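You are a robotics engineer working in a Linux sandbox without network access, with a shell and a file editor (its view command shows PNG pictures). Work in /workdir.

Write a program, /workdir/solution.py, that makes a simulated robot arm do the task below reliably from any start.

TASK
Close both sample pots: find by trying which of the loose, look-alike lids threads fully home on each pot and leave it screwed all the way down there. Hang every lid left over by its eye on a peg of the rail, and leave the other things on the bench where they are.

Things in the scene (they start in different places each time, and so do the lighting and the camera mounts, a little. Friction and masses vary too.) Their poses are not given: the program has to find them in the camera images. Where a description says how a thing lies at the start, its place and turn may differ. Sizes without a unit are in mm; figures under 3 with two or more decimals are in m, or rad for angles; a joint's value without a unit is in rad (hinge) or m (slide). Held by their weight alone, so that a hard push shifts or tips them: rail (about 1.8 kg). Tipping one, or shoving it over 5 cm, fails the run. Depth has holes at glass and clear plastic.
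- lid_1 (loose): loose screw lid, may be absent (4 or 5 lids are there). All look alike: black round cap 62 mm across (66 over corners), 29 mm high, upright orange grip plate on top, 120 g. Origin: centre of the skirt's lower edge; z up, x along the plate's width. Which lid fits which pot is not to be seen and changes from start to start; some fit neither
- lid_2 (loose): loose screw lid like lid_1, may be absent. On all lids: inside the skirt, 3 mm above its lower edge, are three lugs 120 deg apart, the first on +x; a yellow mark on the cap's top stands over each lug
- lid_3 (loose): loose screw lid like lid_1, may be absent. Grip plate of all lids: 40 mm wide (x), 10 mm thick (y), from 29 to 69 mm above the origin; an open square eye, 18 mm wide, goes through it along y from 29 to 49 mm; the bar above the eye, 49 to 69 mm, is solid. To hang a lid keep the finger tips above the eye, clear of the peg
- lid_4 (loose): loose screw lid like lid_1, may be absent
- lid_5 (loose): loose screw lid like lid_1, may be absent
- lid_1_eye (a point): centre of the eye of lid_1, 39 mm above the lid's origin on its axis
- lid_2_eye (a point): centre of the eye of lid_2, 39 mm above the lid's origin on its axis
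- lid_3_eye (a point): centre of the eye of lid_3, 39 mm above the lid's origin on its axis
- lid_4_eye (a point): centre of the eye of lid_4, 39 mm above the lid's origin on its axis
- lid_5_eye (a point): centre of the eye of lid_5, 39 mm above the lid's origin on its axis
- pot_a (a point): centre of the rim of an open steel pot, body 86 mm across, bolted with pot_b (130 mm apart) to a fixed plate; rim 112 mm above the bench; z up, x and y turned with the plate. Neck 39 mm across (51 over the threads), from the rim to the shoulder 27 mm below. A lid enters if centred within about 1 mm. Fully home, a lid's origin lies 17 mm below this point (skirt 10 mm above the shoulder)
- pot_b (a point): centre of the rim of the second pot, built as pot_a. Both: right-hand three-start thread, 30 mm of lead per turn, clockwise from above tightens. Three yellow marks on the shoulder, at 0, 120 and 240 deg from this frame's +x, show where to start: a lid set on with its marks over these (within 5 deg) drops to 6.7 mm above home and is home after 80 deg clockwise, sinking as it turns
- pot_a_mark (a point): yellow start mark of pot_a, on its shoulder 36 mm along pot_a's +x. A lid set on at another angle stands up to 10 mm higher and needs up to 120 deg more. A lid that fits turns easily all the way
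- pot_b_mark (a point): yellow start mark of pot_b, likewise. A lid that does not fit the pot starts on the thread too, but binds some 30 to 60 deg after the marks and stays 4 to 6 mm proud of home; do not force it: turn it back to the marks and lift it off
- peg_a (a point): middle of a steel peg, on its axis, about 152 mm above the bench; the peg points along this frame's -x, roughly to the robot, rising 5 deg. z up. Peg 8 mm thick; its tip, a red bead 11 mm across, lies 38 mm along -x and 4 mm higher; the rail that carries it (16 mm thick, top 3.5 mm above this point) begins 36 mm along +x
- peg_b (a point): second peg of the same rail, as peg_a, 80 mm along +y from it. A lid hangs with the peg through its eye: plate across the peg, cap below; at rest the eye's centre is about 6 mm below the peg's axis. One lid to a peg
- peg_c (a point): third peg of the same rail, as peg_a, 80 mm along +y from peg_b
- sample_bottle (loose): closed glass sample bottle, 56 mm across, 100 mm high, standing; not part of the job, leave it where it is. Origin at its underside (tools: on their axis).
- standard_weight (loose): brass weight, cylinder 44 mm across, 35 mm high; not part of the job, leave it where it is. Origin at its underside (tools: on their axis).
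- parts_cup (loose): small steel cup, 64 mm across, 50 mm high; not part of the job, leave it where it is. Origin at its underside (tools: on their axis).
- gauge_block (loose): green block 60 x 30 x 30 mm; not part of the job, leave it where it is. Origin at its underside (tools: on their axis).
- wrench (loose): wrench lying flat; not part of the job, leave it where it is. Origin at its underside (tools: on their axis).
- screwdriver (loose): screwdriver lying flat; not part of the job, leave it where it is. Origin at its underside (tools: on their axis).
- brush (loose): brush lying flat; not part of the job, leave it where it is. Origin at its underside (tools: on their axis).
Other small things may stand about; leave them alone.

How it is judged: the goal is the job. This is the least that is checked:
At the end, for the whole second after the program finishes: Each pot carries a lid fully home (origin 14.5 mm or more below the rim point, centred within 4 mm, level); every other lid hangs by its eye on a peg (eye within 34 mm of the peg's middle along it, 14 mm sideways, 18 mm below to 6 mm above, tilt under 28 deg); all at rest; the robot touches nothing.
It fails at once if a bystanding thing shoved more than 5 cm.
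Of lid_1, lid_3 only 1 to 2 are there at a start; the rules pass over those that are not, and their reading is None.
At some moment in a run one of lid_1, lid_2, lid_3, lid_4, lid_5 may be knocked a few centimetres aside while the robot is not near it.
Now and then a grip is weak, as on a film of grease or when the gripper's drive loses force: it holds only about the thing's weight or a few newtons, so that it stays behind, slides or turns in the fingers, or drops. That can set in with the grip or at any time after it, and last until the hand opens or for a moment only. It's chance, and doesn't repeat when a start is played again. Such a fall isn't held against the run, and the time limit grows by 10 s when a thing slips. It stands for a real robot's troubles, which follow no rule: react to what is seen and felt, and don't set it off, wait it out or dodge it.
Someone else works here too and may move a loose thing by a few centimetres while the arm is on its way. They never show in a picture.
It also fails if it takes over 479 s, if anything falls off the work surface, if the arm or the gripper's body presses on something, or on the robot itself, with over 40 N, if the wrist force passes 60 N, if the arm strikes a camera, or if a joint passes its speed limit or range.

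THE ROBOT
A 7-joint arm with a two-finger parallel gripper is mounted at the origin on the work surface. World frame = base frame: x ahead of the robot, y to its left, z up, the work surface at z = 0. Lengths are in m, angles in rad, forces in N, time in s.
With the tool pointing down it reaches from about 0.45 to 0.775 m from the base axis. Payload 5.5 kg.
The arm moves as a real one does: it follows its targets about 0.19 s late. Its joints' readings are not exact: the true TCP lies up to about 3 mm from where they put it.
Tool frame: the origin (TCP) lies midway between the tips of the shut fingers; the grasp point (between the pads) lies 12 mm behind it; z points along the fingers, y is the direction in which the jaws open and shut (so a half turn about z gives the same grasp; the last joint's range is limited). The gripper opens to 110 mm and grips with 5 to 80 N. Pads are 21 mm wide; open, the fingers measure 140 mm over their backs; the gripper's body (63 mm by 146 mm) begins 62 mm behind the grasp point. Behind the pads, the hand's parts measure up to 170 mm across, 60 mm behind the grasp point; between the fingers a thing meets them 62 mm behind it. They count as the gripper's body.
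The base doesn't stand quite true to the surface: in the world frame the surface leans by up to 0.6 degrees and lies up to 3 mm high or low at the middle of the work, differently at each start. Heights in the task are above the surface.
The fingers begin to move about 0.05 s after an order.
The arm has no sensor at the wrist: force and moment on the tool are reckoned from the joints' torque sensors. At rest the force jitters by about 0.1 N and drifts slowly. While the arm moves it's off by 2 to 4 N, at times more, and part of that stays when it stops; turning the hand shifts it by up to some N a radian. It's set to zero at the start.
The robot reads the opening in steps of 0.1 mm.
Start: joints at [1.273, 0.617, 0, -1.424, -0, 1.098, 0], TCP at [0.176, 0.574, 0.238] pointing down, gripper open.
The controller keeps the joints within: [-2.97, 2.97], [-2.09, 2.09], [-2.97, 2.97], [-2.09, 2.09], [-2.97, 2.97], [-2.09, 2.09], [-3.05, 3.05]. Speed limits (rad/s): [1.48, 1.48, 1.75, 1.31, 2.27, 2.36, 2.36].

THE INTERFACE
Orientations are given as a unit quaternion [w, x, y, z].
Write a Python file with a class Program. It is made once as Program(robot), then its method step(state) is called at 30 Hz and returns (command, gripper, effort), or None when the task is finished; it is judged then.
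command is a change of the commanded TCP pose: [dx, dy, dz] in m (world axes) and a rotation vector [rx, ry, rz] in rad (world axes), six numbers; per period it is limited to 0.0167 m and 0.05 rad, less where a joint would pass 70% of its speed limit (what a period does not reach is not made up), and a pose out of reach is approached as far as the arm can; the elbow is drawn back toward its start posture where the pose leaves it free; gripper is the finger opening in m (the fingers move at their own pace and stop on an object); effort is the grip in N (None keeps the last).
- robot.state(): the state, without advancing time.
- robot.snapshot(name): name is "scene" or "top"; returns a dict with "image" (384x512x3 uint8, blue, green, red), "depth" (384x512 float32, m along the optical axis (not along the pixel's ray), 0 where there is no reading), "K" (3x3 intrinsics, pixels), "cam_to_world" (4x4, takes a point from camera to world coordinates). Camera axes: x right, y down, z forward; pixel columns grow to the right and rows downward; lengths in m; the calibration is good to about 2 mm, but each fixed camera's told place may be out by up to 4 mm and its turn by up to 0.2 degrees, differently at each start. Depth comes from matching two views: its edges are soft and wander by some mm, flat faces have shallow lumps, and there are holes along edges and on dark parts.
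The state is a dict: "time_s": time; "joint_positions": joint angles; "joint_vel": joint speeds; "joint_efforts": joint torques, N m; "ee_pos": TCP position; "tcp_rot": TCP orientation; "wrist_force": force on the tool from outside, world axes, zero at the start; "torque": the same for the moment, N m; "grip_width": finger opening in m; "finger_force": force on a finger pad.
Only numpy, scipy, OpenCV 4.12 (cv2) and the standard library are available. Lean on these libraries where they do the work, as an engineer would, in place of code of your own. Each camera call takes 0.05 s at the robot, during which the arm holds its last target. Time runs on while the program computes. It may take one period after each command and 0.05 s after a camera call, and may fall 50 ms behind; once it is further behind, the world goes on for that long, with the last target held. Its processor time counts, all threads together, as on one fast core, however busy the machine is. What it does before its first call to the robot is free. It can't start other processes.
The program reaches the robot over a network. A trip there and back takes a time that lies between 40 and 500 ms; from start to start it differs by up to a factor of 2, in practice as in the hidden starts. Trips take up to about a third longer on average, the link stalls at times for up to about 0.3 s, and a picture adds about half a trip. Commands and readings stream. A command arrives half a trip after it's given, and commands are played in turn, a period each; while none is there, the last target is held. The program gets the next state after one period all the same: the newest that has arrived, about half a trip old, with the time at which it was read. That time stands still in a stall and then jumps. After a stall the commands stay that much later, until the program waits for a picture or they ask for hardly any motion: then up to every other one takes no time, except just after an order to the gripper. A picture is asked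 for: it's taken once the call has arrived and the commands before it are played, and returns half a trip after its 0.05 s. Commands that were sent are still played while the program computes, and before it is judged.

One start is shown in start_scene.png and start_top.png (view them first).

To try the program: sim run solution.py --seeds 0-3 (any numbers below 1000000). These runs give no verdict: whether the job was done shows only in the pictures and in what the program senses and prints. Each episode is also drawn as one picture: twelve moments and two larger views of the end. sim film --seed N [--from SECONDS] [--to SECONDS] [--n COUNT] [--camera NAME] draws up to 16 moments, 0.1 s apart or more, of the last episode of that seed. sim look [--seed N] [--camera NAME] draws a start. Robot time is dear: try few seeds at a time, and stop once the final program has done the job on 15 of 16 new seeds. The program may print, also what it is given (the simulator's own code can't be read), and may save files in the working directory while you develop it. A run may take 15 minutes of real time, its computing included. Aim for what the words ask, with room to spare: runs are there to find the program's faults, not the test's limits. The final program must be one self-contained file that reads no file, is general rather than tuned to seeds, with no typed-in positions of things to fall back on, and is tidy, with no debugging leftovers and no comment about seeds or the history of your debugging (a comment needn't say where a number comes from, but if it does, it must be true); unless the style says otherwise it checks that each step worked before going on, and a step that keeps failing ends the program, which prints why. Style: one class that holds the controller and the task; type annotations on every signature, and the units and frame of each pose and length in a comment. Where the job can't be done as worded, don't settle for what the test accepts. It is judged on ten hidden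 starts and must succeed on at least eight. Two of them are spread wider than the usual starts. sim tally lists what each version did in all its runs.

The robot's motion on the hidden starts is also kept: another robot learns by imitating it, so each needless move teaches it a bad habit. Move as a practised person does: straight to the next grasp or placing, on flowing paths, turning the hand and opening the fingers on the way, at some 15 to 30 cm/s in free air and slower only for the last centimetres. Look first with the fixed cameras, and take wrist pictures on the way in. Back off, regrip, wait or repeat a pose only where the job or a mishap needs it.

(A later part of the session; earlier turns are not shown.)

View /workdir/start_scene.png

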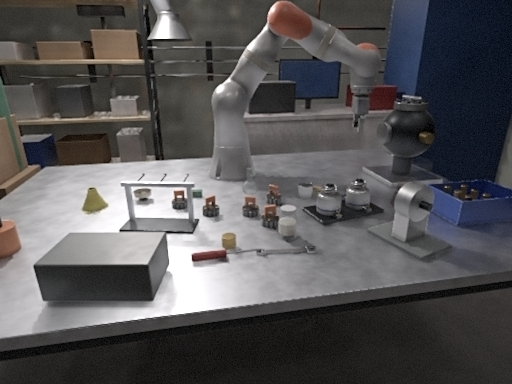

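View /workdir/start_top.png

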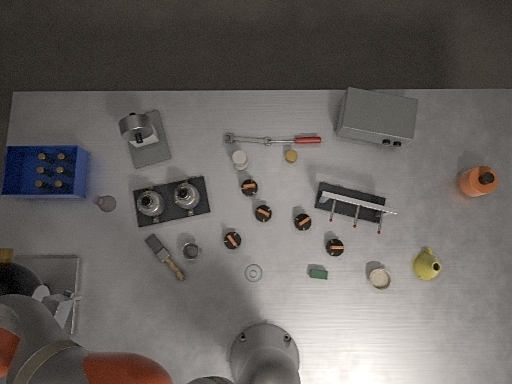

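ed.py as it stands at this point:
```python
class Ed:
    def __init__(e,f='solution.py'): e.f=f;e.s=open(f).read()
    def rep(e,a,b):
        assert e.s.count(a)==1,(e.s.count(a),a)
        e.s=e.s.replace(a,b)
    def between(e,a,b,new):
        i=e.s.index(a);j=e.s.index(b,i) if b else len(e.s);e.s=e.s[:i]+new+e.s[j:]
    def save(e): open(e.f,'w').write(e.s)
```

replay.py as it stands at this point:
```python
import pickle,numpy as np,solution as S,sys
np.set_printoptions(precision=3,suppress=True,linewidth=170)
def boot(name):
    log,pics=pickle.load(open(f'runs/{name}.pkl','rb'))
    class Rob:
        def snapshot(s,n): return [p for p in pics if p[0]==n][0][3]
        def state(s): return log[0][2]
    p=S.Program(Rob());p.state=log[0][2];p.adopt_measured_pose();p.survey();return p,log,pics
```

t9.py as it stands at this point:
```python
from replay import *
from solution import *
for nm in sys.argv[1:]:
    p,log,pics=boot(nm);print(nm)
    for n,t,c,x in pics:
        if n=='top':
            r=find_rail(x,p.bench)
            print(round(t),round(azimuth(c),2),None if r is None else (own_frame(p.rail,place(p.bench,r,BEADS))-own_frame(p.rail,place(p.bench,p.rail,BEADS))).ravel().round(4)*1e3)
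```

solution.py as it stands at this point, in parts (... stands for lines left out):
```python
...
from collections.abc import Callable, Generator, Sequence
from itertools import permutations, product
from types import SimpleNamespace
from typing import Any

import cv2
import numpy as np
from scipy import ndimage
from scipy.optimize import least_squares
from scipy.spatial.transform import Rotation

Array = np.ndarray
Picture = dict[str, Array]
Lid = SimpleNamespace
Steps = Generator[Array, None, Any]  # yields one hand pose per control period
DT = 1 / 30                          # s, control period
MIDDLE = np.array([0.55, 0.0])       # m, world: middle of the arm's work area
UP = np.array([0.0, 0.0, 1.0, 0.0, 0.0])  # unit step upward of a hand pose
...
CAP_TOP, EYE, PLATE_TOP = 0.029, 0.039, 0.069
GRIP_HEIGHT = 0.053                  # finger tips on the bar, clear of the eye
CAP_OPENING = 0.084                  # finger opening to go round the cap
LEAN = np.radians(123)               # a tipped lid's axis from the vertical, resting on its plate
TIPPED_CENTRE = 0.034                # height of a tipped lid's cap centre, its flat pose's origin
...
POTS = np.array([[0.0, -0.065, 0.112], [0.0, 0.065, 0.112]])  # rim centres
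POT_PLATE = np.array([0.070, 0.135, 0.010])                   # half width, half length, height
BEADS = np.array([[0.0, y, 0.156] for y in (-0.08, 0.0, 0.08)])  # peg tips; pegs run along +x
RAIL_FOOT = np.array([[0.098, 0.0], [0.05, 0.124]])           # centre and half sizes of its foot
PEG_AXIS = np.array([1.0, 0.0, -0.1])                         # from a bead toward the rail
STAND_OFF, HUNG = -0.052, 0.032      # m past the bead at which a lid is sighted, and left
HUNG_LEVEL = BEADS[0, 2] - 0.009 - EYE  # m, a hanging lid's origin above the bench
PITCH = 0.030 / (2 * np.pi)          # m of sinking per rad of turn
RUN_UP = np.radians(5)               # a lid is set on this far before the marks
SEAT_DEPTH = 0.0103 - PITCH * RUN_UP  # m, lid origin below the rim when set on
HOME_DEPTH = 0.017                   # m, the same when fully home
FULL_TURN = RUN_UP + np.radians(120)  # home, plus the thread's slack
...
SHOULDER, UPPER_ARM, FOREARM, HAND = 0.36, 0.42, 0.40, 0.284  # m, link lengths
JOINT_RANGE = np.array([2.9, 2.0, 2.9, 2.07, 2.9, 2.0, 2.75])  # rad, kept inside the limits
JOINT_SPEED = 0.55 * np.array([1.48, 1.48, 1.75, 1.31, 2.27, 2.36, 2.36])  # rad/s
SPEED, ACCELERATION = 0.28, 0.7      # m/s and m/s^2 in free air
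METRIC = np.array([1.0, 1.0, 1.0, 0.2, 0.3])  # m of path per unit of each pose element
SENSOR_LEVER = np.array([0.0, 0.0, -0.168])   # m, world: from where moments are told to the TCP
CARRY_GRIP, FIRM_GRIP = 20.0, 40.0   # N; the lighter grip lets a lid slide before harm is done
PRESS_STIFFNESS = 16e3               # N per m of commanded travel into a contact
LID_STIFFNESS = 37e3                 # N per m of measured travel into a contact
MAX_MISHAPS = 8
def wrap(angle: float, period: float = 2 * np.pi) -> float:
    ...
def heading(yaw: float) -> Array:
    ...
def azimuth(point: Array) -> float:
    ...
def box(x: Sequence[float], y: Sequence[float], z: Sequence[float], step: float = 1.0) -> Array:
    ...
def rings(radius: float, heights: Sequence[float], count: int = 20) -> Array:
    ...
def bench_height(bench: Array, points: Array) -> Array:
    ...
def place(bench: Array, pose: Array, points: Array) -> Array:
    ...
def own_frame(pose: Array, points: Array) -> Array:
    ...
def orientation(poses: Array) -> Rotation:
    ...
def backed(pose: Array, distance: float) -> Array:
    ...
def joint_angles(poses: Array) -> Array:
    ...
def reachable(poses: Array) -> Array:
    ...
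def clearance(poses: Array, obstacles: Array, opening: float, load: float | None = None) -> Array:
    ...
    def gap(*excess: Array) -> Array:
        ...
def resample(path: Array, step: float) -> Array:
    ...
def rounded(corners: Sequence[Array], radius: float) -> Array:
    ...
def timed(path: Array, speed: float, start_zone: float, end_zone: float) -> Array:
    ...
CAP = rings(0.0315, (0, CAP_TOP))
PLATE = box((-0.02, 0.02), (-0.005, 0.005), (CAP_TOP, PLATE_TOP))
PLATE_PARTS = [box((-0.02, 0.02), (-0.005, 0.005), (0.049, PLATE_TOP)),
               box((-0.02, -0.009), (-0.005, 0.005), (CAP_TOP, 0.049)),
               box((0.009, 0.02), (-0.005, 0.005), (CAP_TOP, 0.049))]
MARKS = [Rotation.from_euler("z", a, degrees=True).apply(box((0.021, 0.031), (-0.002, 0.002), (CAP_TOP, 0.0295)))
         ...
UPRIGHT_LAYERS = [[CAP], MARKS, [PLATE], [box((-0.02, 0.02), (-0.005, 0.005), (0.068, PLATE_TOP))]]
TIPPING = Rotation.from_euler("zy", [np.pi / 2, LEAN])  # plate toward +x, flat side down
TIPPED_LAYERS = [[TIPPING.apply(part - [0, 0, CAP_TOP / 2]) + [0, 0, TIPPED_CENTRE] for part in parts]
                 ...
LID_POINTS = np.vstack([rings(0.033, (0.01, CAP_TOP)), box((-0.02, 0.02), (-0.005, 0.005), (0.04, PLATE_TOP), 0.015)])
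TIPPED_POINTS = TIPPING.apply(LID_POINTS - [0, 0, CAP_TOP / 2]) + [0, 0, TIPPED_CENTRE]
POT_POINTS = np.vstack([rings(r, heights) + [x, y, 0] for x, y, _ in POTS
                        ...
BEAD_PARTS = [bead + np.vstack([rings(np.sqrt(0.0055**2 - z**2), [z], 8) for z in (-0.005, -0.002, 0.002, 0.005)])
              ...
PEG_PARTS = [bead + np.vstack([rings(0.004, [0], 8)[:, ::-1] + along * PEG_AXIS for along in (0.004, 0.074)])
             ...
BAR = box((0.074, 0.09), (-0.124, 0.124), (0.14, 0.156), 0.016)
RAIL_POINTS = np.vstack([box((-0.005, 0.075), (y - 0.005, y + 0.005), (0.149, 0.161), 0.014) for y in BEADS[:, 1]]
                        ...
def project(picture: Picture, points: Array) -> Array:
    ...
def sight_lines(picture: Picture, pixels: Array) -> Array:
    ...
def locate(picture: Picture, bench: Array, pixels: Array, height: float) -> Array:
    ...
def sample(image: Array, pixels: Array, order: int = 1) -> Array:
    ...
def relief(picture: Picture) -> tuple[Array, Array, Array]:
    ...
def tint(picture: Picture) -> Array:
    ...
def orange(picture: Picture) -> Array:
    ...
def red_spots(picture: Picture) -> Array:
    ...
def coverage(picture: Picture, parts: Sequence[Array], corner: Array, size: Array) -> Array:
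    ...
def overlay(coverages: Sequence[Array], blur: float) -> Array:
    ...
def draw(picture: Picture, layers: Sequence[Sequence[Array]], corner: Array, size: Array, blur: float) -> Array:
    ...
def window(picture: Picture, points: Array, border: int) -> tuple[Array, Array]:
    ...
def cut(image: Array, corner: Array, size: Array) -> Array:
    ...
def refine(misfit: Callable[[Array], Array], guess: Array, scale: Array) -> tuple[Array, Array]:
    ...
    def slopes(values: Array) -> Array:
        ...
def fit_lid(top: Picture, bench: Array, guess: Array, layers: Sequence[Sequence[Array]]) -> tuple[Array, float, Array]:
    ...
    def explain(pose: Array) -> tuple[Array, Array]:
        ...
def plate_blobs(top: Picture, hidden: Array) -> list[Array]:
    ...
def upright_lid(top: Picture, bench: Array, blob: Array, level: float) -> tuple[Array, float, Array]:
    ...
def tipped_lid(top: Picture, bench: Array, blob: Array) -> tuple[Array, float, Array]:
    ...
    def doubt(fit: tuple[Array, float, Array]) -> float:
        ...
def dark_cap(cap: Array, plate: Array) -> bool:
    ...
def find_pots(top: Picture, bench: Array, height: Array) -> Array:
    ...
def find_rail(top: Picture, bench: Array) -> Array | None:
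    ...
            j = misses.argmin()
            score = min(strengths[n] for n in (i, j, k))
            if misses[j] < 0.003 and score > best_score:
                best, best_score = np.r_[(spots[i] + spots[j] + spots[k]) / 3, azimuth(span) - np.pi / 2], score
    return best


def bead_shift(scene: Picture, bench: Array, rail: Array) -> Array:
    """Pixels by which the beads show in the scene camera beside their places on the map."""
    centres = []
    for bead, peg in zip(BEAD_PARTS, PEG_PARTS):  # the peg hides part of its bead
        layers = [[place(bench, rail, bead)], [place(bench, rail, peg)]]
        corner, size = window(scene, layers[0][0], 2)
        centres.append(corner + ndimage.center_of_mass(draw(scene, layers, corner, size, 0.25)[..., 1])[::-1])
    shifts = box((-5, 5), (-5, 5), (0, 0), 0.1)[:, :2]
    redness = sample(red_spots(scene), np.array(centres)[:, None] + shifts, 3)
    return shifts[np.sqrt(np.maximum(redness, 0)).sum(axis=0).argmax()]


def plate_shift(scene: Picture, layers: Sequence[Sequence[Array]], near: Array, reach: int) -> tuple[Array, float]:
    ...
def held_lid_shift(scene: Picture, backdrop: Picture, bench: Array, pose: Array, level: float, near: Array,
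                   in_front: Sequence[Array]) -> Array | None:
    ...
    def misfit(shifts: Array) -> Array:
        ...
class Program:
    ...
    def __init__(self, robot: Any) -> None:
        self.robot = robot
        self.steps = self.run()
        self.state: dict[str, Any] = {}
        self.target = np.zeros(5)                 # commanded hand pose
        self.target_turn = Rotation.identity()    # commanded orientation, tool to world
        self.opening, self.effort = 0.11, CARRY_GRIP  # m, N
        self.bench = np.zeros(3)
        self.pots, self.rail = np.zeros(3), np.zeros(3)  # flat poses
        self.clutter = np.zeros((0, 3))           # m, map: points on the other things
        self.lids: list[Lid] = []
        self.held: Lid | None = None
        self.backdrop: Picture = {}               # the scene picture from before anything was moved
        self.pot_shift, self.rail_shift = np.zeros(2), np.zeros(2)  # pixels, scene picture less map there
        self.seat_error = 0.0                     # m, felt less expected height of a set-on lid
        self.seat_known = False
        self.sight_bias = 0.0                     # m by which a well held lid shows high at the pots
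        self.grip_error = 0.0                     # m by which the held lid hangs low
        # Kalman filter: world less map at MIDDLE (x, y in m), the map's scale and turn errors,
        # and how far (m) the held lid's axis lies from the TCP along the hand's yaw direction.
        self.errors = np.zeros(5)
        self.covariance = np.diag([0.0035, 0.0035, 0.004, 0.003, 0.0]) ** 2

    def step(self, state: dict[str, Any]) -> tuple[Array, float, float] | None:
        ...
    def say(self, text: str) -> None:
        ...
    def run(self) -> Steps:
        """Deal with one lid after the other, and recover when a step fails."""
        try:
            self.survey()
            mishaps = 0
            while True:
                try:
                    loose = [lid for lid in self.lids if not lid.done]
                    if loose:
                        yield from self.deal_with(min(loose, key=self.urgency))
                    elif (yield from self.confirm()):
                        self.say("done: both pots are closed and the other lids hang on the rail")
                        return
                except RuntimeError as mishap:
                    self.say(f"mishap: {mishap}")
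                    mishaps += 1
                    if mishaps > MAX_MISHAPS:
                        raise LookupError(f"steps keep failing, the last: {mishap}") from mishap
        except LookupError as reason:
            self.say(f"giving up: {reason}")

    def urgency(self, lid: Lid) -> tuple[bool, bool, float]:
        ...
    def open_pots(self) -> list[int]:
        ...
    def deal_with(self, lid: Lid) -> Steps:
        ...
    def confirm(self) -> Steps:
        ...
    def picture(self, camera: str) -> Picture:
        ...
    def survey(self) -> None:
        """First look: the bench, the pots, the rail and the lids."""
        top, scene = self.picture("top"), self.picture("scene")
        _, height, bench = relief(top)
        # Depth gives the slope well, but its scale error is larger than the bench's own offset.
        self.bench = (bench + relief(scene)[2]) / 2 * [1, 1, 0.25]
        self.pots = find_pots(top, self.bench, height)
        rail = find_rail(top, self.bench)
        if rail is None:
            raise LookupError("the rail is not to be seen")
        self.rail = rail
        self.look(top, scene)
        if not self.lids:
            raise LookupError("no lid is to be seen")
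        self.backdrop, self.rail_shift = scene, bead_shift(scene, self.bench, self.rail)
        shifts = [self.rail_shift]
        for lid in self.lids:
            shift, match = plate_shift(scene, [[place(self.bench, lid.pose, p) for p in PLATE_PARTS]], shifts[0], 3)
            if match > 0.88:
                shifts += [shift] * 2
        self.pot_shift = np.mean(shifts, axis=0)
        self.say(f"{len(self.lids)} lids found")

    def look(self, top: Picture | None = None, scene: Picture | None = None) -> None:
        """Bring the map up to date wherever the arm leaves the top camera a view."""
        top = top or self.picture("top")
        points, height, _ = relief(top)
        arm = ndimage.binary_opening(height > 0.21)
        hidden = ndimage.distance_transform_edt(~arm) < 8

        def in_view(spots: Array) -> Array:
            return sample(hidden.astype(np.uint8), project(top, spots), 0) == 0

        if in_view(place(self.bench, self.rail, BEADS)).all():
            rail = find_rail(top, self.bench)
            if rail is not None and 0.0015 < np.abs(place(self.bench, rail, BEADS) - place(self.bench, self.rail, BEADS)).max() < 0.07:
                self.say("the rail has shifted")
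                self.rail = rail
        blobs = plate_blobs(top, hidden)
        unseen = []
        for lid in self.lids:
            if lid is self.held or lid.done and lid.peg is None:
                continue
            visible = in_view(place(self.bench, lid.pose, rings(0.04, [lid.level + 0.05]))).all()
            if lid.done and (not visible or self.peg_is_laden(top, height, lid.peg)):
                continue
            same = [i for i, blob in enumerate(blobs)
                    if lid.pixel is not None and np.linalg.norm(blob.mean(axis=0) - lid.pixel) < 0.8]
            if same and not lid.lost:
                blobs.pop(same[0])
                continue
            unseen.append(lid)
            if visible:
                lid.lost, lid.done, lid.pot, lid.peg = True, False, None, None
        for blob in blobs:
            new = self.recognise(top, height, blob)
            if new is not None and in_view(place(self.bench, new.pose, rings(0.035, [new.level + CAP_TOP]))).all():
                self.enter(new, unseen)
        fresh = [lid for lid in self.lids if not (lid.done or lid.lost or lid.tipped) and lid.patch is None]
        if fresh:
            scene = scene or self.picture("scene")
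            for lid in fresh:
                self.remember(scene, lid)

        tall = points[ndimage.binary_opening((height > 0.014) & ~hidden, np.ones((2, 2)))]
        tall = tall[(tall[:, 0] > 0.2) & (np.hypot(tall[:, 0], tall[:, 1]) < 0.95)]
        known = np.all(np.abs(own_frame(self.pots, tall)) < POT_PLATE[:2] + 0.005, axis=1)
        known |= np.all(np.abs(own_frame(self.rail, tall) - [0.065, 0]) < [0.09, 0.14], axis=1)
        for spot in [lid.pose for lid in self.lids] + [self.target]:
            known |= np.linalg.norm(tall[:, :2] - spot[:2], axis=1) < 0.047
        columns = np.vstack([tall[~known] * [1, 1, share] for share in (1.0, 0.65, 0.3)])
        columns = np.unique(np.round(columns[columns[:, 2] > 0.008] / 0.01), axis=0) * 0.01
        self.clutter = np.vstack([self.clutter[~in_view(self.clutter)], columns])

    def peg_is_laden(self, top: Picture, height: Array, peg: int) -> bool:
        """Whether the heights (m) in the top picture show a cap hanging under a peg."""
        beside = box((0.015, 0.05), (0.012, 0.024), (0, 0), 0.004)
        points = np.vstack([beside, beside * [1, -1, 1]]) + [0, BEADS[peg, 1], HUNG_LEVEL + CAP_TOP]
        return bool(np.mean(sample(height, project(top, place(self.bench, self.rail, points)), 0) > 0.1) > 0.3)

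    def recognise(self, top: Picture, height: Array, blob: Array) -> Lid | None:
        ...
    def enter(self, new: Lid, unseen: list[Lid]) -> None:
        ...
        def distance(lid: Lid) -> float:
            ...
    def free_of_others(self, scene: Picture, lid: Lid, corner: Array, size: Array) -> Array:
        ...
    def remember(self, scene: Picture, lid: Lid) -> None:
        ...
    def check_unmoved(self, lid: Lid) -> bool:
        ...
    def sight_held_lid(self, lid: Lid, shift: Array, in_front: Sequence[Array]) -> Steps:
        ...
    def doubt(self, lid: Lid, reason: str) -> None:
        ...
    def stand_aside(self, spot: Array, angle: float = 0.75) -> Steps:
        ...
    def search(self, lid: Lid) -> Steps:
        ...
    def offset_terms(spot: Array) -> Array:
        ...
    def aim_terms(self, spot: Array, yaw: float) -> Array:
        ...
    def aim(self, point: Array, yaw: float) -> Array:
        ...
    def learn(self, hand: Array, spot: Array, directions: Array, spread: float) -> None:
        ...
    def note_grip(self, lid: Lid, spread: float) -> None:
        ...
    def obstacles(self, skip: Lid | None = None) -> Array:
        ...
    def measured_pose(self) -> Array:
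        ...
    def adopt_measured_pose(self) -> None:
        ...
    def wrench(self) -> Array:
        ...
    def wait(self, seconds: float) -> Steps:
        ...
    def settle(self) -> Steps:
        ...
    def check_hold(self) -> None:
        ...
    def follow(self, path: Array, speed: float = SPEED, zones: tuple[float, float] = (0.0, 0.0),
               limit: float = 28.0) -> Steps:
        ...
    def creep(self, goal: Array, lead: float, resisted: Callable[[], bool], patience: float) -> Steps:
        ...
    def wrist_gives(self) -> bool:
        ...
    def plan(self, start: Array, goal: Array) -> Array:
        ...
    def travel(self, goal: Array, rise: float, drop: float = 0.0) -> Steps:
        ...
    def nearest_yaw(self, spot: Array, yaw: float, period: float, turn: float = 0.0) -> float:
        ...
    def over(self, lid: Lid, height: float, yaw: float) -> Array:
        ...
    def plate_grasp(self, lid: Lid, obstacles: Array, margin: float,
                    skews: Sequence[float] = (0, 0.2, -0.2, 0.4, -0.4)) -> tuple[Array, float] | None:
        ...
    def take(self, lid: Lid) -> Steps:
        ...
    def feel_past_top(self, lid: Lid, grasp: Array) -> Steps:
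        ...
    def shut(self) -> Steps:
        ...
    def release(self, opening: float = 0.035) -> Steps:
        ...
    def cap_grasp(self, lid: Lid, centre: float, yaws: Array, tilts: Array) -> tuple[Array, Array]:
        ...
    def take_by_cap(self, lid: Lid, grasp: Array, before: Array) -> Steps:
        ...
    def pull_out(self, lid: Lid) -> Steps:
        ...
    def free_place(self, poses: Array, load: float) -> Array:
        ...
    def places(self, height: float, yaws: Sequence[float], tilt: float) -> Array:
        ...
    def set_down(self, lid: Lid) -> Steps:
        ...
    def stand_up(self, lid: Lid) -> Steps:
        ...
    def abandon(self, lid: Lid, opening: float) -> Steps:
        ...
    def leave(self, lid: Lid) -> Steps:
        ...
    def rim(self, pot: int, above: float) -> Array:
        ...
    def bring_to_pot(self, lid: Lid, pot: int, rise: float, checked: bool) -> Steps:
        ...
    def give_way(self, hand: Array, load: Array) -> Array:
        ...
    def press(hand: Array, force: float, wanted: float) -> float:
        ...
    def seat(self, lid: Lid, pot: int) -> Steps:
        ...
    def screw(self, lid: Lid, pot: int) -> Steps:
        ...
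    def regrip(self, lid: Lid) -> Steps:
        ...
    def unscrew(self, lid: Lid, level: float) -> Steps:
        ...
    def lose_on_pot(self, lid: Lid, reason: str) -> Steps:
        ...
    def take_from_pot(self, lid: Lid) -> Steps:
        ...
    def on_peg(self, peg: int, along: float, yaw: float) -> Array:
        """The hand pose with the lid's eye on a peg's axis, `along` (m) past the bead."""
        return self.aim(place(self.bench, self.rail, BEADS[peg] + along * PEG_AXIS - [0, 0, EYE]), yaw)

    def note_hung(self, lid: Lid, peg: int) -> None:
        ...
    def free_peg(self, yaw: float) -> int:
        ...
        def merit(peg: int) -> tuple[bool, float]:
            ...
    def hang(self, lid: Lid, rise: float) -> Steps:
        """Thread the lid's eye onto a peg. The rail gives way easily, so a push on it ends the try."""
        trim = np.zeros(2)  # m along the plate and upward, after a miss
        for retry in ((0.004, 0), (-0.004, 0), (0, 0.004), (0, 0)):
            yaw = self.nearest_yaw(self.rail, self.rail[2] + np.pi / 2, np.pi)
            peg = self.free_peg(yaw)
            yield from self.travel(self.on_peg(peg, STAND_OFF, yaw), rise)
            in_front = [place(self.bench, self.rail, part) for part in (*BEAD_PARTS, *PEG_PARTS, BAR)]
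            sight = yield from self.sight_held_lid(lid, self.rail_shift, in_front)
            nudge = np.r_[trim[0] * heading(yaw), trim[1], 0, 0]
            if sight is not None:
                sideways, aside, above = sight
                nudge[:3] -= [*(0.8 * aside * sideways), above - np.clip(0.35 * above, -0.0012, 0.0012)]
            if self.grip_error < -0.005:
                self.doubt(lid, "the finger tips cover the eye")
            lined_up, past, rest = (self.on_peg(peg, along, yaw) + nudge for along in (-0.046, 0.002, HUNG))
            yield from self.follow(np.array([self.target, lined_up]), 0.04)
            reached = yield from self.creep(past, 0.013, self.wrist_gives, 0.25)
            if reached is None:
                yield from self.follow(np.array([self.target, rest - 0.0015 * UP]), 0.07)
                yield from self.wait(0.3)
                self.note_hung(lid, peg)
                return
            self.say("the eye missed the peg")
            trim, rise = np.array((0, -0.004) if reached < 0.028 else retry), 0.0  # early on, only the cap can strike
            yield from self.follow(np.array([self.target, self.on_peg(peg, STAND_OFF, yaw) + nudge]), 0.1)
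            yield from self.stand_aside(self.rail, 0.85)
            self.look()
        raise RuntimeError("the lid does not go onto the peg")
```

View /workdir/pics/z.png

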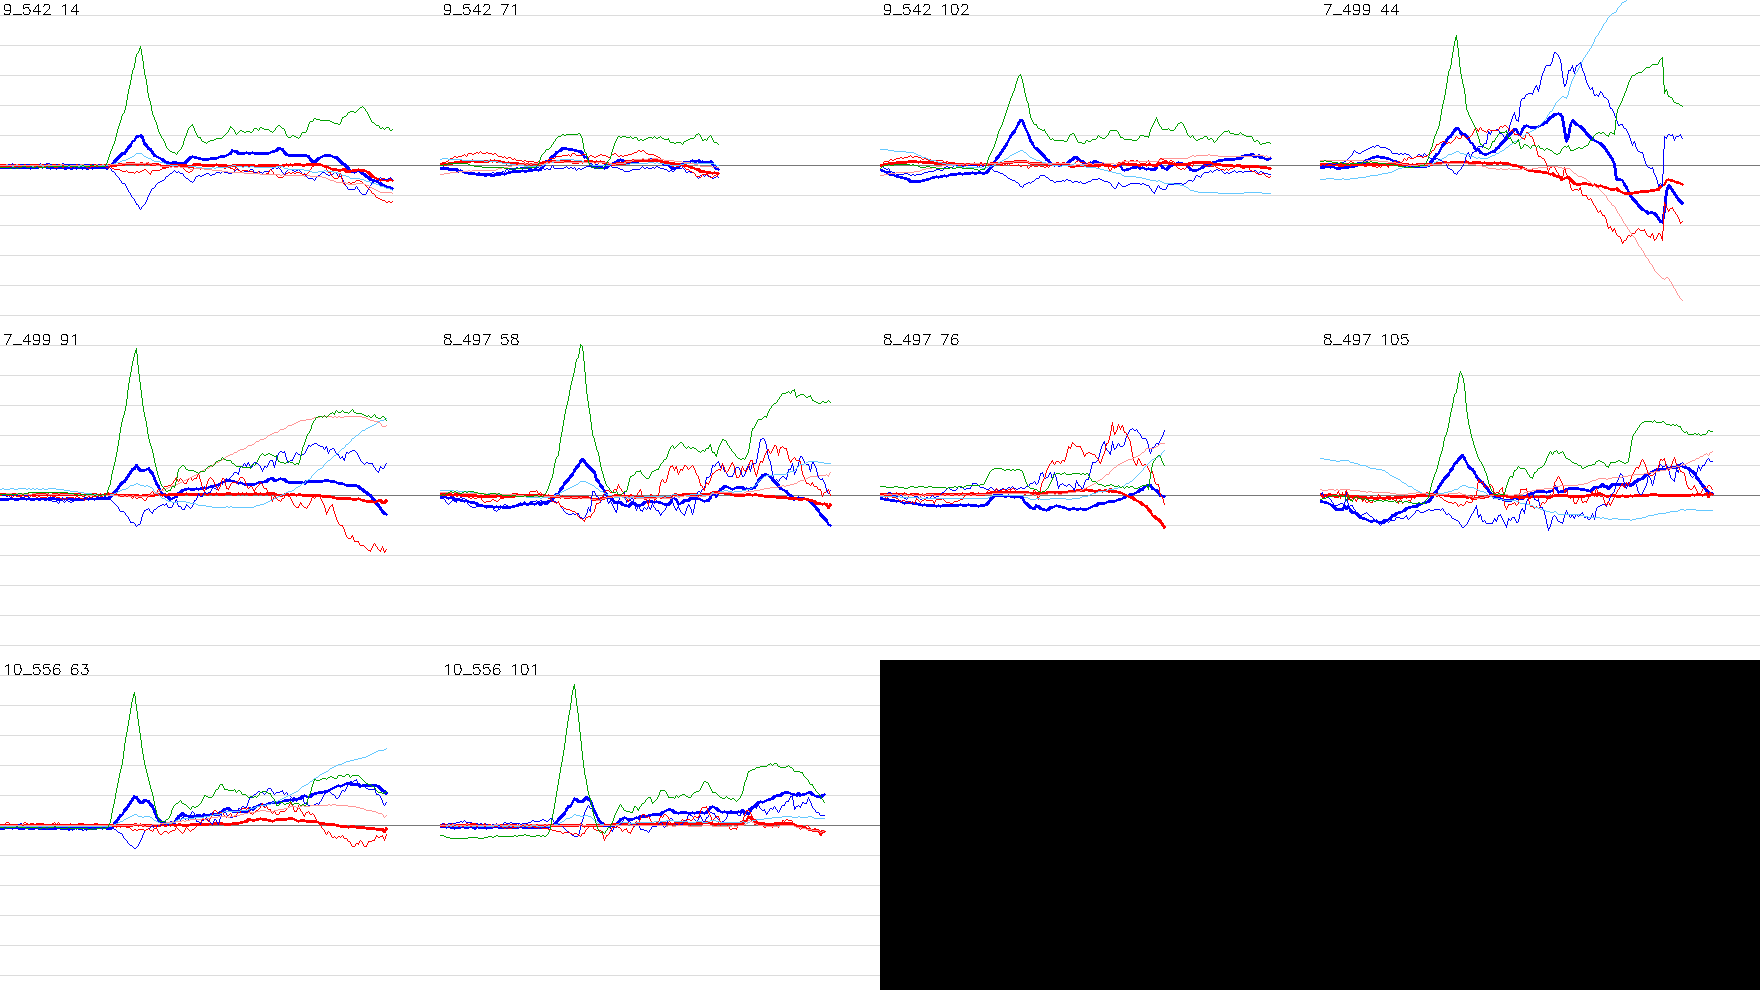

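```bash
cd /workdir && cat > p1.py <<'E'
from ed import Ed
e=Ed()
e.rep('''def bead_shift(scene''','''def track_rail(first: Picture, top: Picture, bench: Array, start: Array) -> Array | None:
    """Flat pose of the rail that had the pose `start` in the first top picture, found by its bar."""
    reach, level = 45, BAR[:, 2].max()  # mm searched each way; m
    x, y = np.meshgrid(np.arange(66 - reach, 121 + reach), np.arange(-140 - reach, 141 + reach))
    points = place(bench, start, np.stack([x / 1e3, y / 1e3, np.full(x.shape, level)], -1))
    before, now = (sample(np.log(picture["image"].mean(axis=2, dtype=np.float32) + 20), project(picture, points))
                   for picture in (first, top))
    before, now = (view - cv2.GaussianBlur(view, (0, 0), 8) for view in (before, now))
    matches = []
    for turn in np.arange(-0.18, 0.181, 0.006):
        turning = cv2.getRotationMatrix2D((-float(x[0, 0]), -float(y[0, 0])), np.degrees(turn), 1)
        scores = cv2.matchTemplate(cv2.warpAffine(now, turning, x.shape[::-1], borderMode=cv2.BORDER_REPLICATE),
                                   before[reach:-reach, reach:-reach], cv2.TM_CCOEFF_NORMED)
        _, score, _, spot = cv2.minMaxLoc(scores)
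        matches.append((score, turn, spot))
    score, turn, spot = max(matches)
    turned = start + [0, 0, turn]
    return np.r_[place(bench, turned, [*(np.array(spot) - reach) / 1e3, 0])[:2], turned[2]] if score > 0.6 else None


def bead_shift(scene''')
e.save()
E
python3 p1.py; cat > t9.py <<'E'
from replay import *
from solution import *
import time
for nm in sys.argv[1:]:
    p,log,pics=boot(nm);print(nm)
    for n,t,c,x in pics:
        if n=='top':
            r=find_rail(x,p.bench);t0=time.process_time();q=track_rail(pics[0][3],x,p.bench,p.rail);t0=time.process_time()-t0
            f=lambda r:None if r is None else (own_frame(p.rail,place(p.bench,r,BEADS))-own_frame(p.rail,place(p.bench,p.rail,BEADS))).ravel().round(4)*1e3
            print(round(t),round(azimuth(c),2),f(q),f(r),round(t0,2))
E
python3 t9.py 9_542 7_499 8_497 10_556 3_542 4_499 5_556 6_497
```

```text
   0.0 s  4 lids found
9_542
0 1.27 [ 0.  0.  0.  0. -0.  0.] [0. 0. 0. 0. 0. 0.] 0.19
19 0.46 [ 0.  0.  0.  0. -0.  0.] [-0.  -0.3 -0.2 -0.3 -0.3 -0.3] 0.23
47 0.28 [ 0.  0.  0.  0. -0.  0.] [ 0.5 -0.2  0.2 -0.2 -0.1 -0.2] 0.23
55 -0.65 [ 0.  0.  0.  0. -0.  0.] None 0.23
85 -0.54 [2. 0. 1. 0. 0. 0.] None 0.23
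   0.0 s  4 lids found
7_499
0 1.27 [ 0.  0.  0.  0. -0. -0.] [0. 0. 0. 0. 0. 0.] 0.22
32 -0.6 [ 0.  0.  0.  0. -0. -0.] None 0.22
49 0.5 [ 0.  0.  0.  0. -0. -0.] None 0.23
72 -0.47 [ 0.  0.  0.  0. -0. -0.] None 0.22
   0.0 s  4 lids found
8_497
0 1.27 [0. 0. 0. 0. 0. 0.] [0. 0. 0. 0. 0. 0.] 0.25
38 -0.78 [0. 0. 0. 0. 0. 0.] [ 64.2 -68.1  32.4 -74.7   0.5 -81.3] 0.25
44 0.46 [0. 0. 0. 0. 0. 0.] [ 2.2 -0.2  0.8 -0.2 -0.6 -0.2] 0.27
62 0.54 [0. 0. 0. 0. 0. 0.] [ 1.5  1.9  0.5  1.9 -0.4  1.9] 0.24
91 -0.69 [0. 0. 0. 0. 0. 0.] None 0.26
   0.0 s  5 lids found
10_556
0 1.27 [0. 0. 0. 0. 0. 0.] [0. 0. 0. 0. 0. 0.] 0.24
17 -0.37 [0. 0. 0. 0. 0. 0.] None 0.16
45 -0.29 None None 0.17
67 0.58 [0. 0. 0. 0. 0. 0.] [ 0.4  0.6 -1.2  0.6 -2.7  0.6] 0.17
89 -0.52 [0. 0. 0. 0. 0. 0.] None 0.22
105 0.38 [0. 0. 0. 0. 0. 0.] [ 0.1  0.5 -1.3  0.5 -2.7  0.5] 0.17
   0.0 s  4 lids found
3_542
0 1.27 [ 0.  0.  0.  0. -0.  0.] [0. 0. 0. 0. 0. 0.] 0.16
19 0.46 [ 0.  0.  0.  0. -0.  0.] [-0.1 -0.1  0.1 -0.1  0.3 -0.1] 0.16
45 -0.65 None None 0.16
73 0.47 None [ 42.6 -17.8  23.9 -20.1   5.2 -22.3] 0.17
85 -0.55 None None 0.21
   0.0 s  4 lids found
4_499
0 1.27 [ 0.  0.  0.  0. -0. -0.] [0. 0. 0. 0. 0. 0.] 0.28
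38 -0.71 [ 0.  0.  0.  0. -0. -0.] [ 0.3 -0.2 -0.3 -0.2 -0.9 -0.2] 0.27
55 0.5 [ 0.  0.  0.  0. -0. -0.] [-0.1  0.  -0.   0.   0.   0. ] 0.26
67 -0.6 [-0.5  1.   0.   1.   0.5  1. ] None 0.27
89 -0.47 None None 0.28
   0.0 s  5 lids found
5_556
0 1.27 [0. 0. 0. 0. 0. 0.] [0. 0. 0. 0. 0. 0.] 0.25
29 -0.29 None None 0.21
45 -0.37 [0. 0. 0. 0. 0. 0.] None 0.2
70 0.57 [0. 0. 0. 0. 0. 0.] [-0.1 -1.  -0.2 -1.  -0.4 -1. ] 0.18
90 -0.52 [0. 0. 0. 0. 0. 0.] None 0.2
105 0.38 [0. 0. 0. 0. 0. 0.] [-1.2 -0.1 -1.7 -0.1 -2.1 -0.1] 0.2
121 0.23 [0. 0. 0. 0. 0. 0.] None 0.18
   0.0 s  4 lids found
6_497
0 1.27 [0. 0. 0. 0. 0. 0.] [0. 0. 0. 0. 0. 0.] 0.25
37 -0.78 [ 38.1  -9.8  24.3 -11.   10.4 -12.2] None 0.25
43 0.46 [ 38.1  -9.8  24.3 -11.   10.4 -12.2] [ 39.2 -10.8  24.2 -12.2   9.2 -13.6] 0.25
61 0.54 [ 38.1  -9.8  24.3 -11.   10.4 -12.2] [ 39.  -10.5  24.2 -11.9   9.3 -13.3] 0.25
76 1.11 [ 38.1  -9.8  24.3 -11.   10.4 -12.2] [ 38.3  -9.9  23.8 -11.2   9.3 -12.5] 0.25
90 1.11 [ 38.1  -9.8  24.3 -11.   10.4 -12.2] [ 38.7 -10.   23.9 -11.3   9.1 -12.7] 0.25
104 1.11 [ 38.1  -9.8  24.3 -11.   10.4 -12.2] [ 38.9 -10.6  24.1 -12.    9.2 -13.3] 0.25
118 1.11 [ 38.1  -9.8  24.3 -11.   10.4 -12.2] [ 38.4 -10.5  23.8 -11.8   9.1 -13.2] 0.25
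132 1.11 [ 38.1  -9.8  24.3 -11.   10.4 -12.2] [ 38.2  -9.5  23.7 -10.8   9.2 -12.1] 0.25
146 1.11 [ 38.1  -9.8  24.3 -11.   10.4 -12.2] [ 39.  -10.6  24.2 -12.    9.3 -13.4] 0.25
160 1.11 [ 38.1  -9.8  24.3 -11.   10.4 -12.2] [ 38.7 -10.   24.  -11.4   9.3 -12.8] 0.24
```

```bash
cd /workdir && cat > p2.py <<'E'
from ed import Ed
e=Ed()
e.between('''    matches = []
    for turn in np.arange(-0.18''','''def bead_shift(scene''','''
    def match(turn: float) -> tuple[float, tuple[int, int]]:
        turning = cv2.getRotationMatrix2D((-float(x[0, 0]), -float(y[0, 0])), np.degrees(turn), 1)
        turned = cv2.warpAffine(now, turning, x.shape[::-1], borderMode=cv2.BORDER_REPLICATE)
        return cv2.minMaxLoc(cv2.matchTemplate(turned, before[reach:-reach, reach:-reach], cv2.TM_CCOEFF_NORMED))[1::2]

    turn = minimize_scalar(lambda turn: -match(turn)[0], bounds=(-0.35, 0.35), options={"xatol": 0.002}).x
    score, spot = match(turn)
    pose = start + [0, 0, turn]
    return np.r_[place(bench, pose, [*(np.array(spot) - reach) / 1e3, 0])[:2], pose[2]] if score > 0.6 else None


''')
e.rep('import least_squares','import least_squares, minimize_scalar')
e.rep('''        if in_view(place(self.bench, self.rail, BEADS)).all():
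            rail = find_rail(top, self.bench)
            if rail is not None and 0.0015 < np.abs(place(self.bench, rail, BEADS) - place(self.bench, self.rail, BEADS)).max() < 0.07:
                self.say("the rail has shifted")
                self.rail = rail
''','''        beads = place(self.bench, self.rail, BEADS)
        if in_view(np.vstack([beads, place(self.bench, self.rail, BAR)])).all():
            rail = track_rail(self.first_top, top, self.bench, self.first_rail)
            if rail is not None and np.abs(place(self.bench, rail, BEADS) - beads).max() > 0.0015:
                self.say("the rail has shifted")
                self.rail = rail
''')
e.rep('''        self.rail = rail
        self.look(top, scene)''','''        self.rail, self.first_rail, self.first_top, self.first_scene = rail, rail, top, scene
        self.look(top, scene)''')
e.rep('''        self.backdrop, self.rail_shift = scene, bead_shift(scene, self.bench, self.rail)
''','''        self.rail_shift = bead_shift(scene, self.bench, self.rail)
''')
e.rep('''        self.backdrop: Picture = {}               # the scene picture from before anything was moved
''','''        self.first_top: Picture = {}              # pictures from before anything was moved
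        self.first_scene: Picture = {}
        self.first_rail = np.zeros(3)             # the rail's flat pose then
''')
e.rep('self.backdrop','self.first_scene')
e.rep('''        """The hand pose with the lid's eye on a peg's axis, `along` (m) past the bead."""
        return self.aim(place(self.bench, self.rail, BEADS[peg] + along * PEG_AXIS - [0, 0, EYE]), yaw)
''','''        """The hand pose with the lid's eye `along` (m) past a bead: level up to it, then down the peg."""
        eye = BEADS[peg] + [along, 0, max(along, 0) * PEG_AXIS[2] - 0.001]  # a little low, for the cap's sake
        return self.aim(place(self.bench, self.rail, eye - [0, 0, EYE]), yaw)
''')
e.rep('''            yield from self.travel(self.on_peg(peg, STAND_OFF, yaw), rise)
''','''            yield from self.travel(self.on_peg(peg, STAND_OFF, yaw) + 0.018 * UP, rise)  # the plate shows above the bead
''')
e.rep('''            lined_up, past, rest = (self.on_peg(peg, along, yaw) + nudge for along in (-0.046, 0.002, HUNG))
            yield from self.follow(np.array([self.target, lined_up]), 0.04)
''','''            before, lined_up, past, rest = (self.on_peg(peg, along, yaw) + nudge
                                            for along in (STAND_OFF, -0.044, 0.002, HUNG))
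            yield from self.follow(rounded([self.target, before, lined_up], 0.008), 0.08)
''')
e.rep('''self.target, rest - 0.0015 * UP]), 0.07)''','''self.target, rest - 0.001 * UP]), 0.07)''')
e.rep('''            yield from self.follow(np.array([self.target, self.on_peg(peg, STAND_OFF, yaw) + nudge]), 0.1)
''','''            yield from self.follow(np.array([self.target, before]), 0.1)
''')
e.rep('> 0.1) > 0.3)','> 0.1) > 0.4)')
e.save()
E
cat ed.py; python3 p2.py; python3 t9.py 9_542 3_542 6_497 | head -24
```

```text
class Ed:
    def __init__(e,f='solution.py'): e.f=f;e.s=open(f).read()
    def rep(e,a,b):
        assert e.s.count(a)==1,(e.s.count(a),a)
        e.s=e.s.replace(a,b)
    def between(e,a,b,new):
        i=e.s.index(a);j=e.s.index(b,i) if b else len(e.s);e.s=e.s[:i]+new+e.s[j:]
    def save(e): open(e.f,'w').write(e.s)
   0.0 s  4 lids found
9_542
0 1.27 [-0.  0.  0.  0.  0. -0.] [0. 0. 0. 0. 0. 0.] 0.04
19 0.46 [-0.1  0.   0.   0.   0.1 -0. ] [-0.  -0.3 -0.2 -0.3 -0.3 -0.3] 0.06
47 0.28 [ 0.1  0.   0.   0.  -0.1 -0. ] [ 0.5 -0.2  0.2 -0.2 -0.1 -0.2] 0.05
55 -0.65 [ 0.2  0.   0.   0.  -0.2 -0. ] None 0.07
85 -0.54 [ 2.2 -1.   1.  -1.  -0.2 -1. ] None 0.07
   0.0 s  4 lids found
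3_542
0 1.27 [-0.  0.  0.  0.  0. -0.] [0. 0. 0. 0. 0. 0.] 0.04
19 0.46 [-0.1  0.   0.   0.   0.1 -0. ] [-0.1 -0.1  0.1 -0.1  0.3 -0.1] 0.04
45 -0.65 [ 41.6 -17.   23.1 -19.2   4.5 -21.4] None 0.05
73 0.47 [ 42.1 -15.9  23.8 -18.    5.4 -20.2] [ 42.6 -17.8  23.9 -20.1   5.2 -22.3] 0.07
85 -0.55 [ 40.2 -16.5  22.6 -18.5   5.  -20.4] None 0.06
   0.0 s  4 lids found
6_497
0 1.27 [-0.  0.  0.  0.  0. -0.] [0. 0. 0. 0. 0. 0.] 0.04
37 -0.78 [ 38.   -9.8  24.2 -11.   10.5 -12.2] None 0.06
43 0.46 [ 38.   -9.8  24.2 -11.   10.5 -12.2] [ 39.2 -10.8  24.2 -12.2   9.2 -13.6] 0.07
61 0.54 [ 38.   -9.8  24.3 -11.   10.5 -12.2] [ 39.  -10.5  24.2 -11.9   9.3 -13.3] 0.06
76 1.11 [ 37.9  -9.8  24.2 -11.   10.6 -12.2] [ 38.3  -9.9  23.8 -11.2   9.3 -12.5] 0.05
90 1.11 [ 37.9  -9.8  24.2 -11.   10.6 -12.2] [ 38.7 -10.   23.9 -11.3   9.1 -12.7] 0.04
104 1.11 [ 37.9  -9.8  24.2 -11.   10.6 -12.2] [ 38.9 -10.6  24.1 -12.    9.2 -13.3] 0.05
118 1.11 [ 38.   -9.8  24.2 -11.   10.5 -12.2] [ 38.4 -10.5  23.8 -11.8   9.1 -13.2] 0.05
```

```bash
cd /workdir && cat > p3.py <<'E'
from ed import Ed
e=Ed()
e.rep('''            self.survey()
            mishaps = 0
''','''            try:
                self.survey()
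            except LookupError as reason:
                self.say(f"{reason}, looking again with the arm further aside")
                aside = azimuth(self.target) + 0.3
                yield from self.follow(np.array([self.target, np.r_[0.5 * heading(aside), 0.26, self.target[3] + 0.3, 0]]))
                yield from self.wait(0.3)
                self.survey()
            mishaps = 0
''')
e.save()
E
python3 p3.py; time sim run dev.py --seeds 4-7
```

```text
seed 4: stopped at 78.76 s: the force at the wrist passed 60 N (78.76 s, 1.38 s of it while the program computed)
  peaks (forces smoothed over 0.04 s; joint_speed as a share of its limit): {'wrist_N': 69.98, 'joint_speed': 0.46}
  printed:
       1.0 s  4 lids found
       5.9 s     unmoved True 0.99 n 79
      10.2 s     sight [-0.9 -2. ] grip_error 0.0
      15.6 s     seated in 5.1 moved [  0.1   0.  -11.6] errors [ 0.8 -0.1  0.3 -0.1 -0.3] seat_error -0.2 grip_error 0.0
      20.2 s     lag rise 0.62 min -0.08
      20.2 s     turned 124 sunk 7.0 dxy [ 0.2 -1.5] F [ 2.6 -0.4  9.2] width 10.3
      20.2 s  pot 0 is closed
      24.1 s     unmoved True 1.00 n 66
      30.1 s     sight [ 2.8 -1.8] grip_error 0.0
      34.9 s     seated in 4.5 moved [ 0.1  0.  -9.6] errors [ 0.3 -1.1  0.9 -0.5  0.8] seat_error -0.2 grip_error 0.3
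      36.5 s     lag rise 1.20 min -0.22
      36.5 s     turned 33 sunk 1.7 dxy [-0.3  0.1] F [-1.3 -3.7 22.3] width 9.9
      37.9 s  the lid does not fit pot 1
      43.0 s     sight [2.2 1.9] grip_error 0.3
      46.8 s  the lid hangs on peg 0
      50.6 s     unmoved True 0.97 n 74
      56.1 s     sight [ 2.5 -1. ] grip_error 0.0
      61.2 s     seated in 4.6 moved [  0.    0.1 -10.2] errors [ 0.5 -1.  -0.1  0.5  0.6] seat_error -0.2 grip_error -0.3
      63.9 s     lag rise 0.30 min -1.11
      63.9 s     turned 66 sunk 6.7 dxy [-0.6  0. ] F [-1.8  0.9  5.4] width 10.6
      63.9 s  the grip slipped, taking the lid again
      67.1 s  the lid does not fit pot 1
      71.9 s     sight [1.  0.2] grip_error -0.3
      75.8 s  the lid hangs on peg 1
      76.7 s  pulling a lid out of a tight place
seed 5: ran (117.31 s, 1.19 s of it while the program computed)
  peaks (forces smoothed over 0.04 s; joint_speed as a share of its limit): {'wrist_N': 28.61, 'joint_speed': 0.52}; upsets: ['lid_5 knocked at 67.9 s']
  printed:
       0.8 s  4 lids found
       4.9 s     unmoved True 0.99 n 54
       8.6 s     sight [0.4 0. ] grip_error 0.0
      13.2 s     seated in 4.2 moved [ -0.2  -0.  -11.3] errors [ 0.1 -0.3 -0.3  0.2  0. ] seat_error 0.0 grip_error 0.0
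      14.7 s     lag rise 1.14 min -0.02
      14.7 s     turned 32 sunk 1.4 dxy [-0.3 -0.2] F [-1.9 -3.2 24.5] width 9.7
      15.9 s  the lid does not fit pot 0
      21.3 s     seated in 4.1 moved [ 0.9  0.3 -9.4] errors [ 0.4 -0.2  0.1 -0.5  0.4] seat_error 0.0 grip_error 0.5
      22.8 s     lag rise 1.14 min -0.29
      22.8 s     turned 31 sunk 1.6 dxy [-0.   0.2] F [-5.9 -2.1 24.1] width 9.7
      24.0 s  the lid does not fit pot 1
      29.0 s     sight [2.9 0. ] grip_error 0.5
      32.4 s  the lid hangs on peg 0
      36.9 s     unmoved True 0.99 n 123
      41.3 s     sight [-0.  -0.4] grip_error 0.0
      45.6 s     seated in 3.8 moved [-0.7  0.8 -9.8] errors [ 0.8 -0.1  0.9  0.   0.6] seat_error 0.0 grip_error 0.1
      47.0 s     lag rise 1.11 min -0.02
      47.0 s     turned 30 sunk 1.4 dxy [0.  0.5] F [-1.5 -3.  23. ] width 9.7
      48.2 s  the lid does not fit pot 0
      54.4 s     seated in 3.7 moved [-0.2  0.6 -9.6] errors [ 0.8 -0.   1.1  0.   0.6] seat_error 0.0 grip_error 0.4
      55.9 s     lag rise 1.21 min -0.13
      55.9 s     turned 30 sunk 1.3 dxy [-0.1  0.6] F [-3.9 -3.2 26.7] width 9.7
      57.2 s  the lid does not fit pot 1
      62.1 s     sight [ 2.5 -0.1] grip_error 0.4
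      65.4 s  the lid hangs on peg 1
      69.4 s     unmoved True 0.99 n 63
      73.3 s     sight [ 0.  -0.4] grip_error 0.0
      79.2 s  mishap: the lid slid in the fingers
      82.3 s     laden 0 0.78 holes 0.19
      82.3 s     laden 1 0.54 holes 0.25
      82.3 s  a lid is 5 mm from where it was
      82.3 s     laden 0 0.78 holes 0.19
      88.2 s     sight [-0.3 -0.4] grip_error 0.0
      92.6 s     seated in 3.9 moved [ 0.6  0.4 -9.3] errors [ 0.8  0.2  1.2 -0.1  0.3] seat_error 0.0 grip_error 0.6
      97.1 s     lag rise 0.32 min -0.15
      97.1 s     turned 124 sunk 6.9 dxy [-0.5  2.1] F [-3.  -3.6 13.7] width 10.2
      97.1 s  pot 0 is closed
      97.8 s     laden 0 0.86 holes 0.12
      97.8 s     laden 1 0.60 holes 0.17
      97.8 s     laden 0 0.86 holes 0.12
     100.2 s     unmoved True 0.96 n 70
     104.8 s     sight [ 1.5 -0.4] grip_error 0.0
     109.0 s     seated in 3.8 moved [ 0.  -0.  -9.9] errors [1.1 0.7 0.5 0.3 0.2] seat_error 0.0 grip_error -0.0
     113.5 s     lag rise 0.26 min -0.05
     113.5 s     turned 124 sunk 7.0 dxy [-0.6  0.2] F [-3.2  3.8 10.1] width 10.2
     113.5 s  pot 1 is closed
     115.7 s  done: both pots are closed and the other lids hang on the rail
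    log 12_464
seed 6: ran (80.71 s, 1.6 s of it while the program computed)
  peaks (forces smoothed over 0.04 s; joint_speed as a share of its limit): {'wrist_N': 25.82, 'joint_speed': 0.55}; upsets: ['lid_1 knocked at 27.0 s']
  printed:
       0.7 s  4 lids found
       5.5 s     unmoved True 0.98 n 48
       9.1 s     sight [-1.1  1.9] grip_error 0.0
      13.9 s     seated in 4.3 moved [  0.1   0.  -11.7] errors [ 0.6 -0.1  0.6  0.1 -0.2] seat_error -0.3 grip_error 0.0
      18.5 s     lag rise 0.35 min -0.05
      18.5 s     turned 124 sunk 7.0 dxy [0.1 0.2] F [ 0.8 -1.7  6.4] width 10.0
      18.5 s  pot 0 is closed
      22.2 s     unmoved False 0.98 n 4
      29.7 s     sight [-2.3  2.9] grip_error 0.0
      34.2 s     seated in 4.1 moved [ 0.1  0.  -9.9] errors [ 1.1  0.5  0.6  0.1 -0.5] seat_error -0.3 grip_error 0.0
      35.7 s     lag rise 1.21 min -0.12
      35.7 s     turned 30 sunk 1.3 dxy [ 0.1 -0.2] F [-4.6 -4.2 22.7] width 9.9
      36.9 s  the lid does not fit pot 1
      40.7 s     sight [-2.6  3.3] grip_error 0.0
      44.1 s  the lid hangs on peg 0
      44.9 s  a lid is 60 mm from where it was
      48.0 s     unmoved True 0.98 n 25
      53.2 s     sight [-0.7  2.4] grip_error 0.0
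      57.4 s     seated in 3.8 moved [ 0.   0.1 -9.9] errors [ 1.1  0.5  1.  -0.1 -0.2] seat_error -0.3 grip_error -0.0
      61.9 s     lag rise 0.30 min -0.14
      61.9 s     turned 124 sunk 7.4 dxy [-0.5 -0.1] F [-3.3  0.4  0.7] width 10.2
      61.9 s  pot 1 is closed
      62.5 s  the rail has shifted
      62.5 s     laden 0 0.88 holes 0.07
      62.5 s  pulling a lid out of a tight place
      65.3 s     unmoved False 0.81 n 5
      73.6 s     sight [0.4 1.5] grip_error 0.0
      77.0 s  the lid hangs on peg 1
      79.2 s  done: both pots are closed and the other lids hang on the rail
    log 11_586
seed 7: stopped at 37.73 s: the force at the wrist passed 60 N (37.73 s, 0.88 s of it while the program computed)
  peaks (forces smoothed over 0.04 s; joint_speed as a share of its limit): {'wrist_N': 73.84, 'joint_speed': 0.52}; upsets: ['lid_2 knocked at 33.3 s']
  printed:
       0.7 s  4 lids found
       5.2 s     unmoved True 1.00 n 68
       8.8 s     sight [-2.1 -0.3] grip_error 0.0
      13.5 s     seated in 4.2 moved [  0.1   0.  -11.4] errors [ 0.   1.4  0.4 -0.2 -0.3] seat_error 0.0 grip_error 0.0
      14.8 s     lag rise 1.08 min -0.02
      14.8 s     turned 28 sunk 1.2 dxy [-0.  -0.1] F [-5.4 -3.7 23.5] width 9.7
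      16.0 s  the lid does not fit pot 0
      22.4 s     seated in 3.9 moved [ 0.1  0.1 -9.9] errors [ 0.1  1.4  0.4 -0.2 -0.2] seat_error 0.0 grip_error -0.0
      23.8 s     lag rise 1.13 min -0.04
      23.8 s     turned 31 sunk 1.4 dxy [0.2 0.1] F [-1.9 -2.8 21.4] width 9.7
      25.1 s  the lid does not fit pot 1
      29.7 s     sight [2.4 0.2] grip_error -0.0
      32.9 s  the lid hangs on peg 0
      36.9 s     unmoved True 1.00 n 62
seed 4 drawn, picture: /workdir/pics/film_31_4.png
seed 5 drawn, picture: /workdir/pics/film_31_5.png
seed 6 drawn, picture: /workdir/pics/film_31_6.png
seed 7 drawn, picture: /workdir/pics/film_31_7.png
4 run

real	4m12.572s
user	0m0.083s
sys	0m0.021s
```

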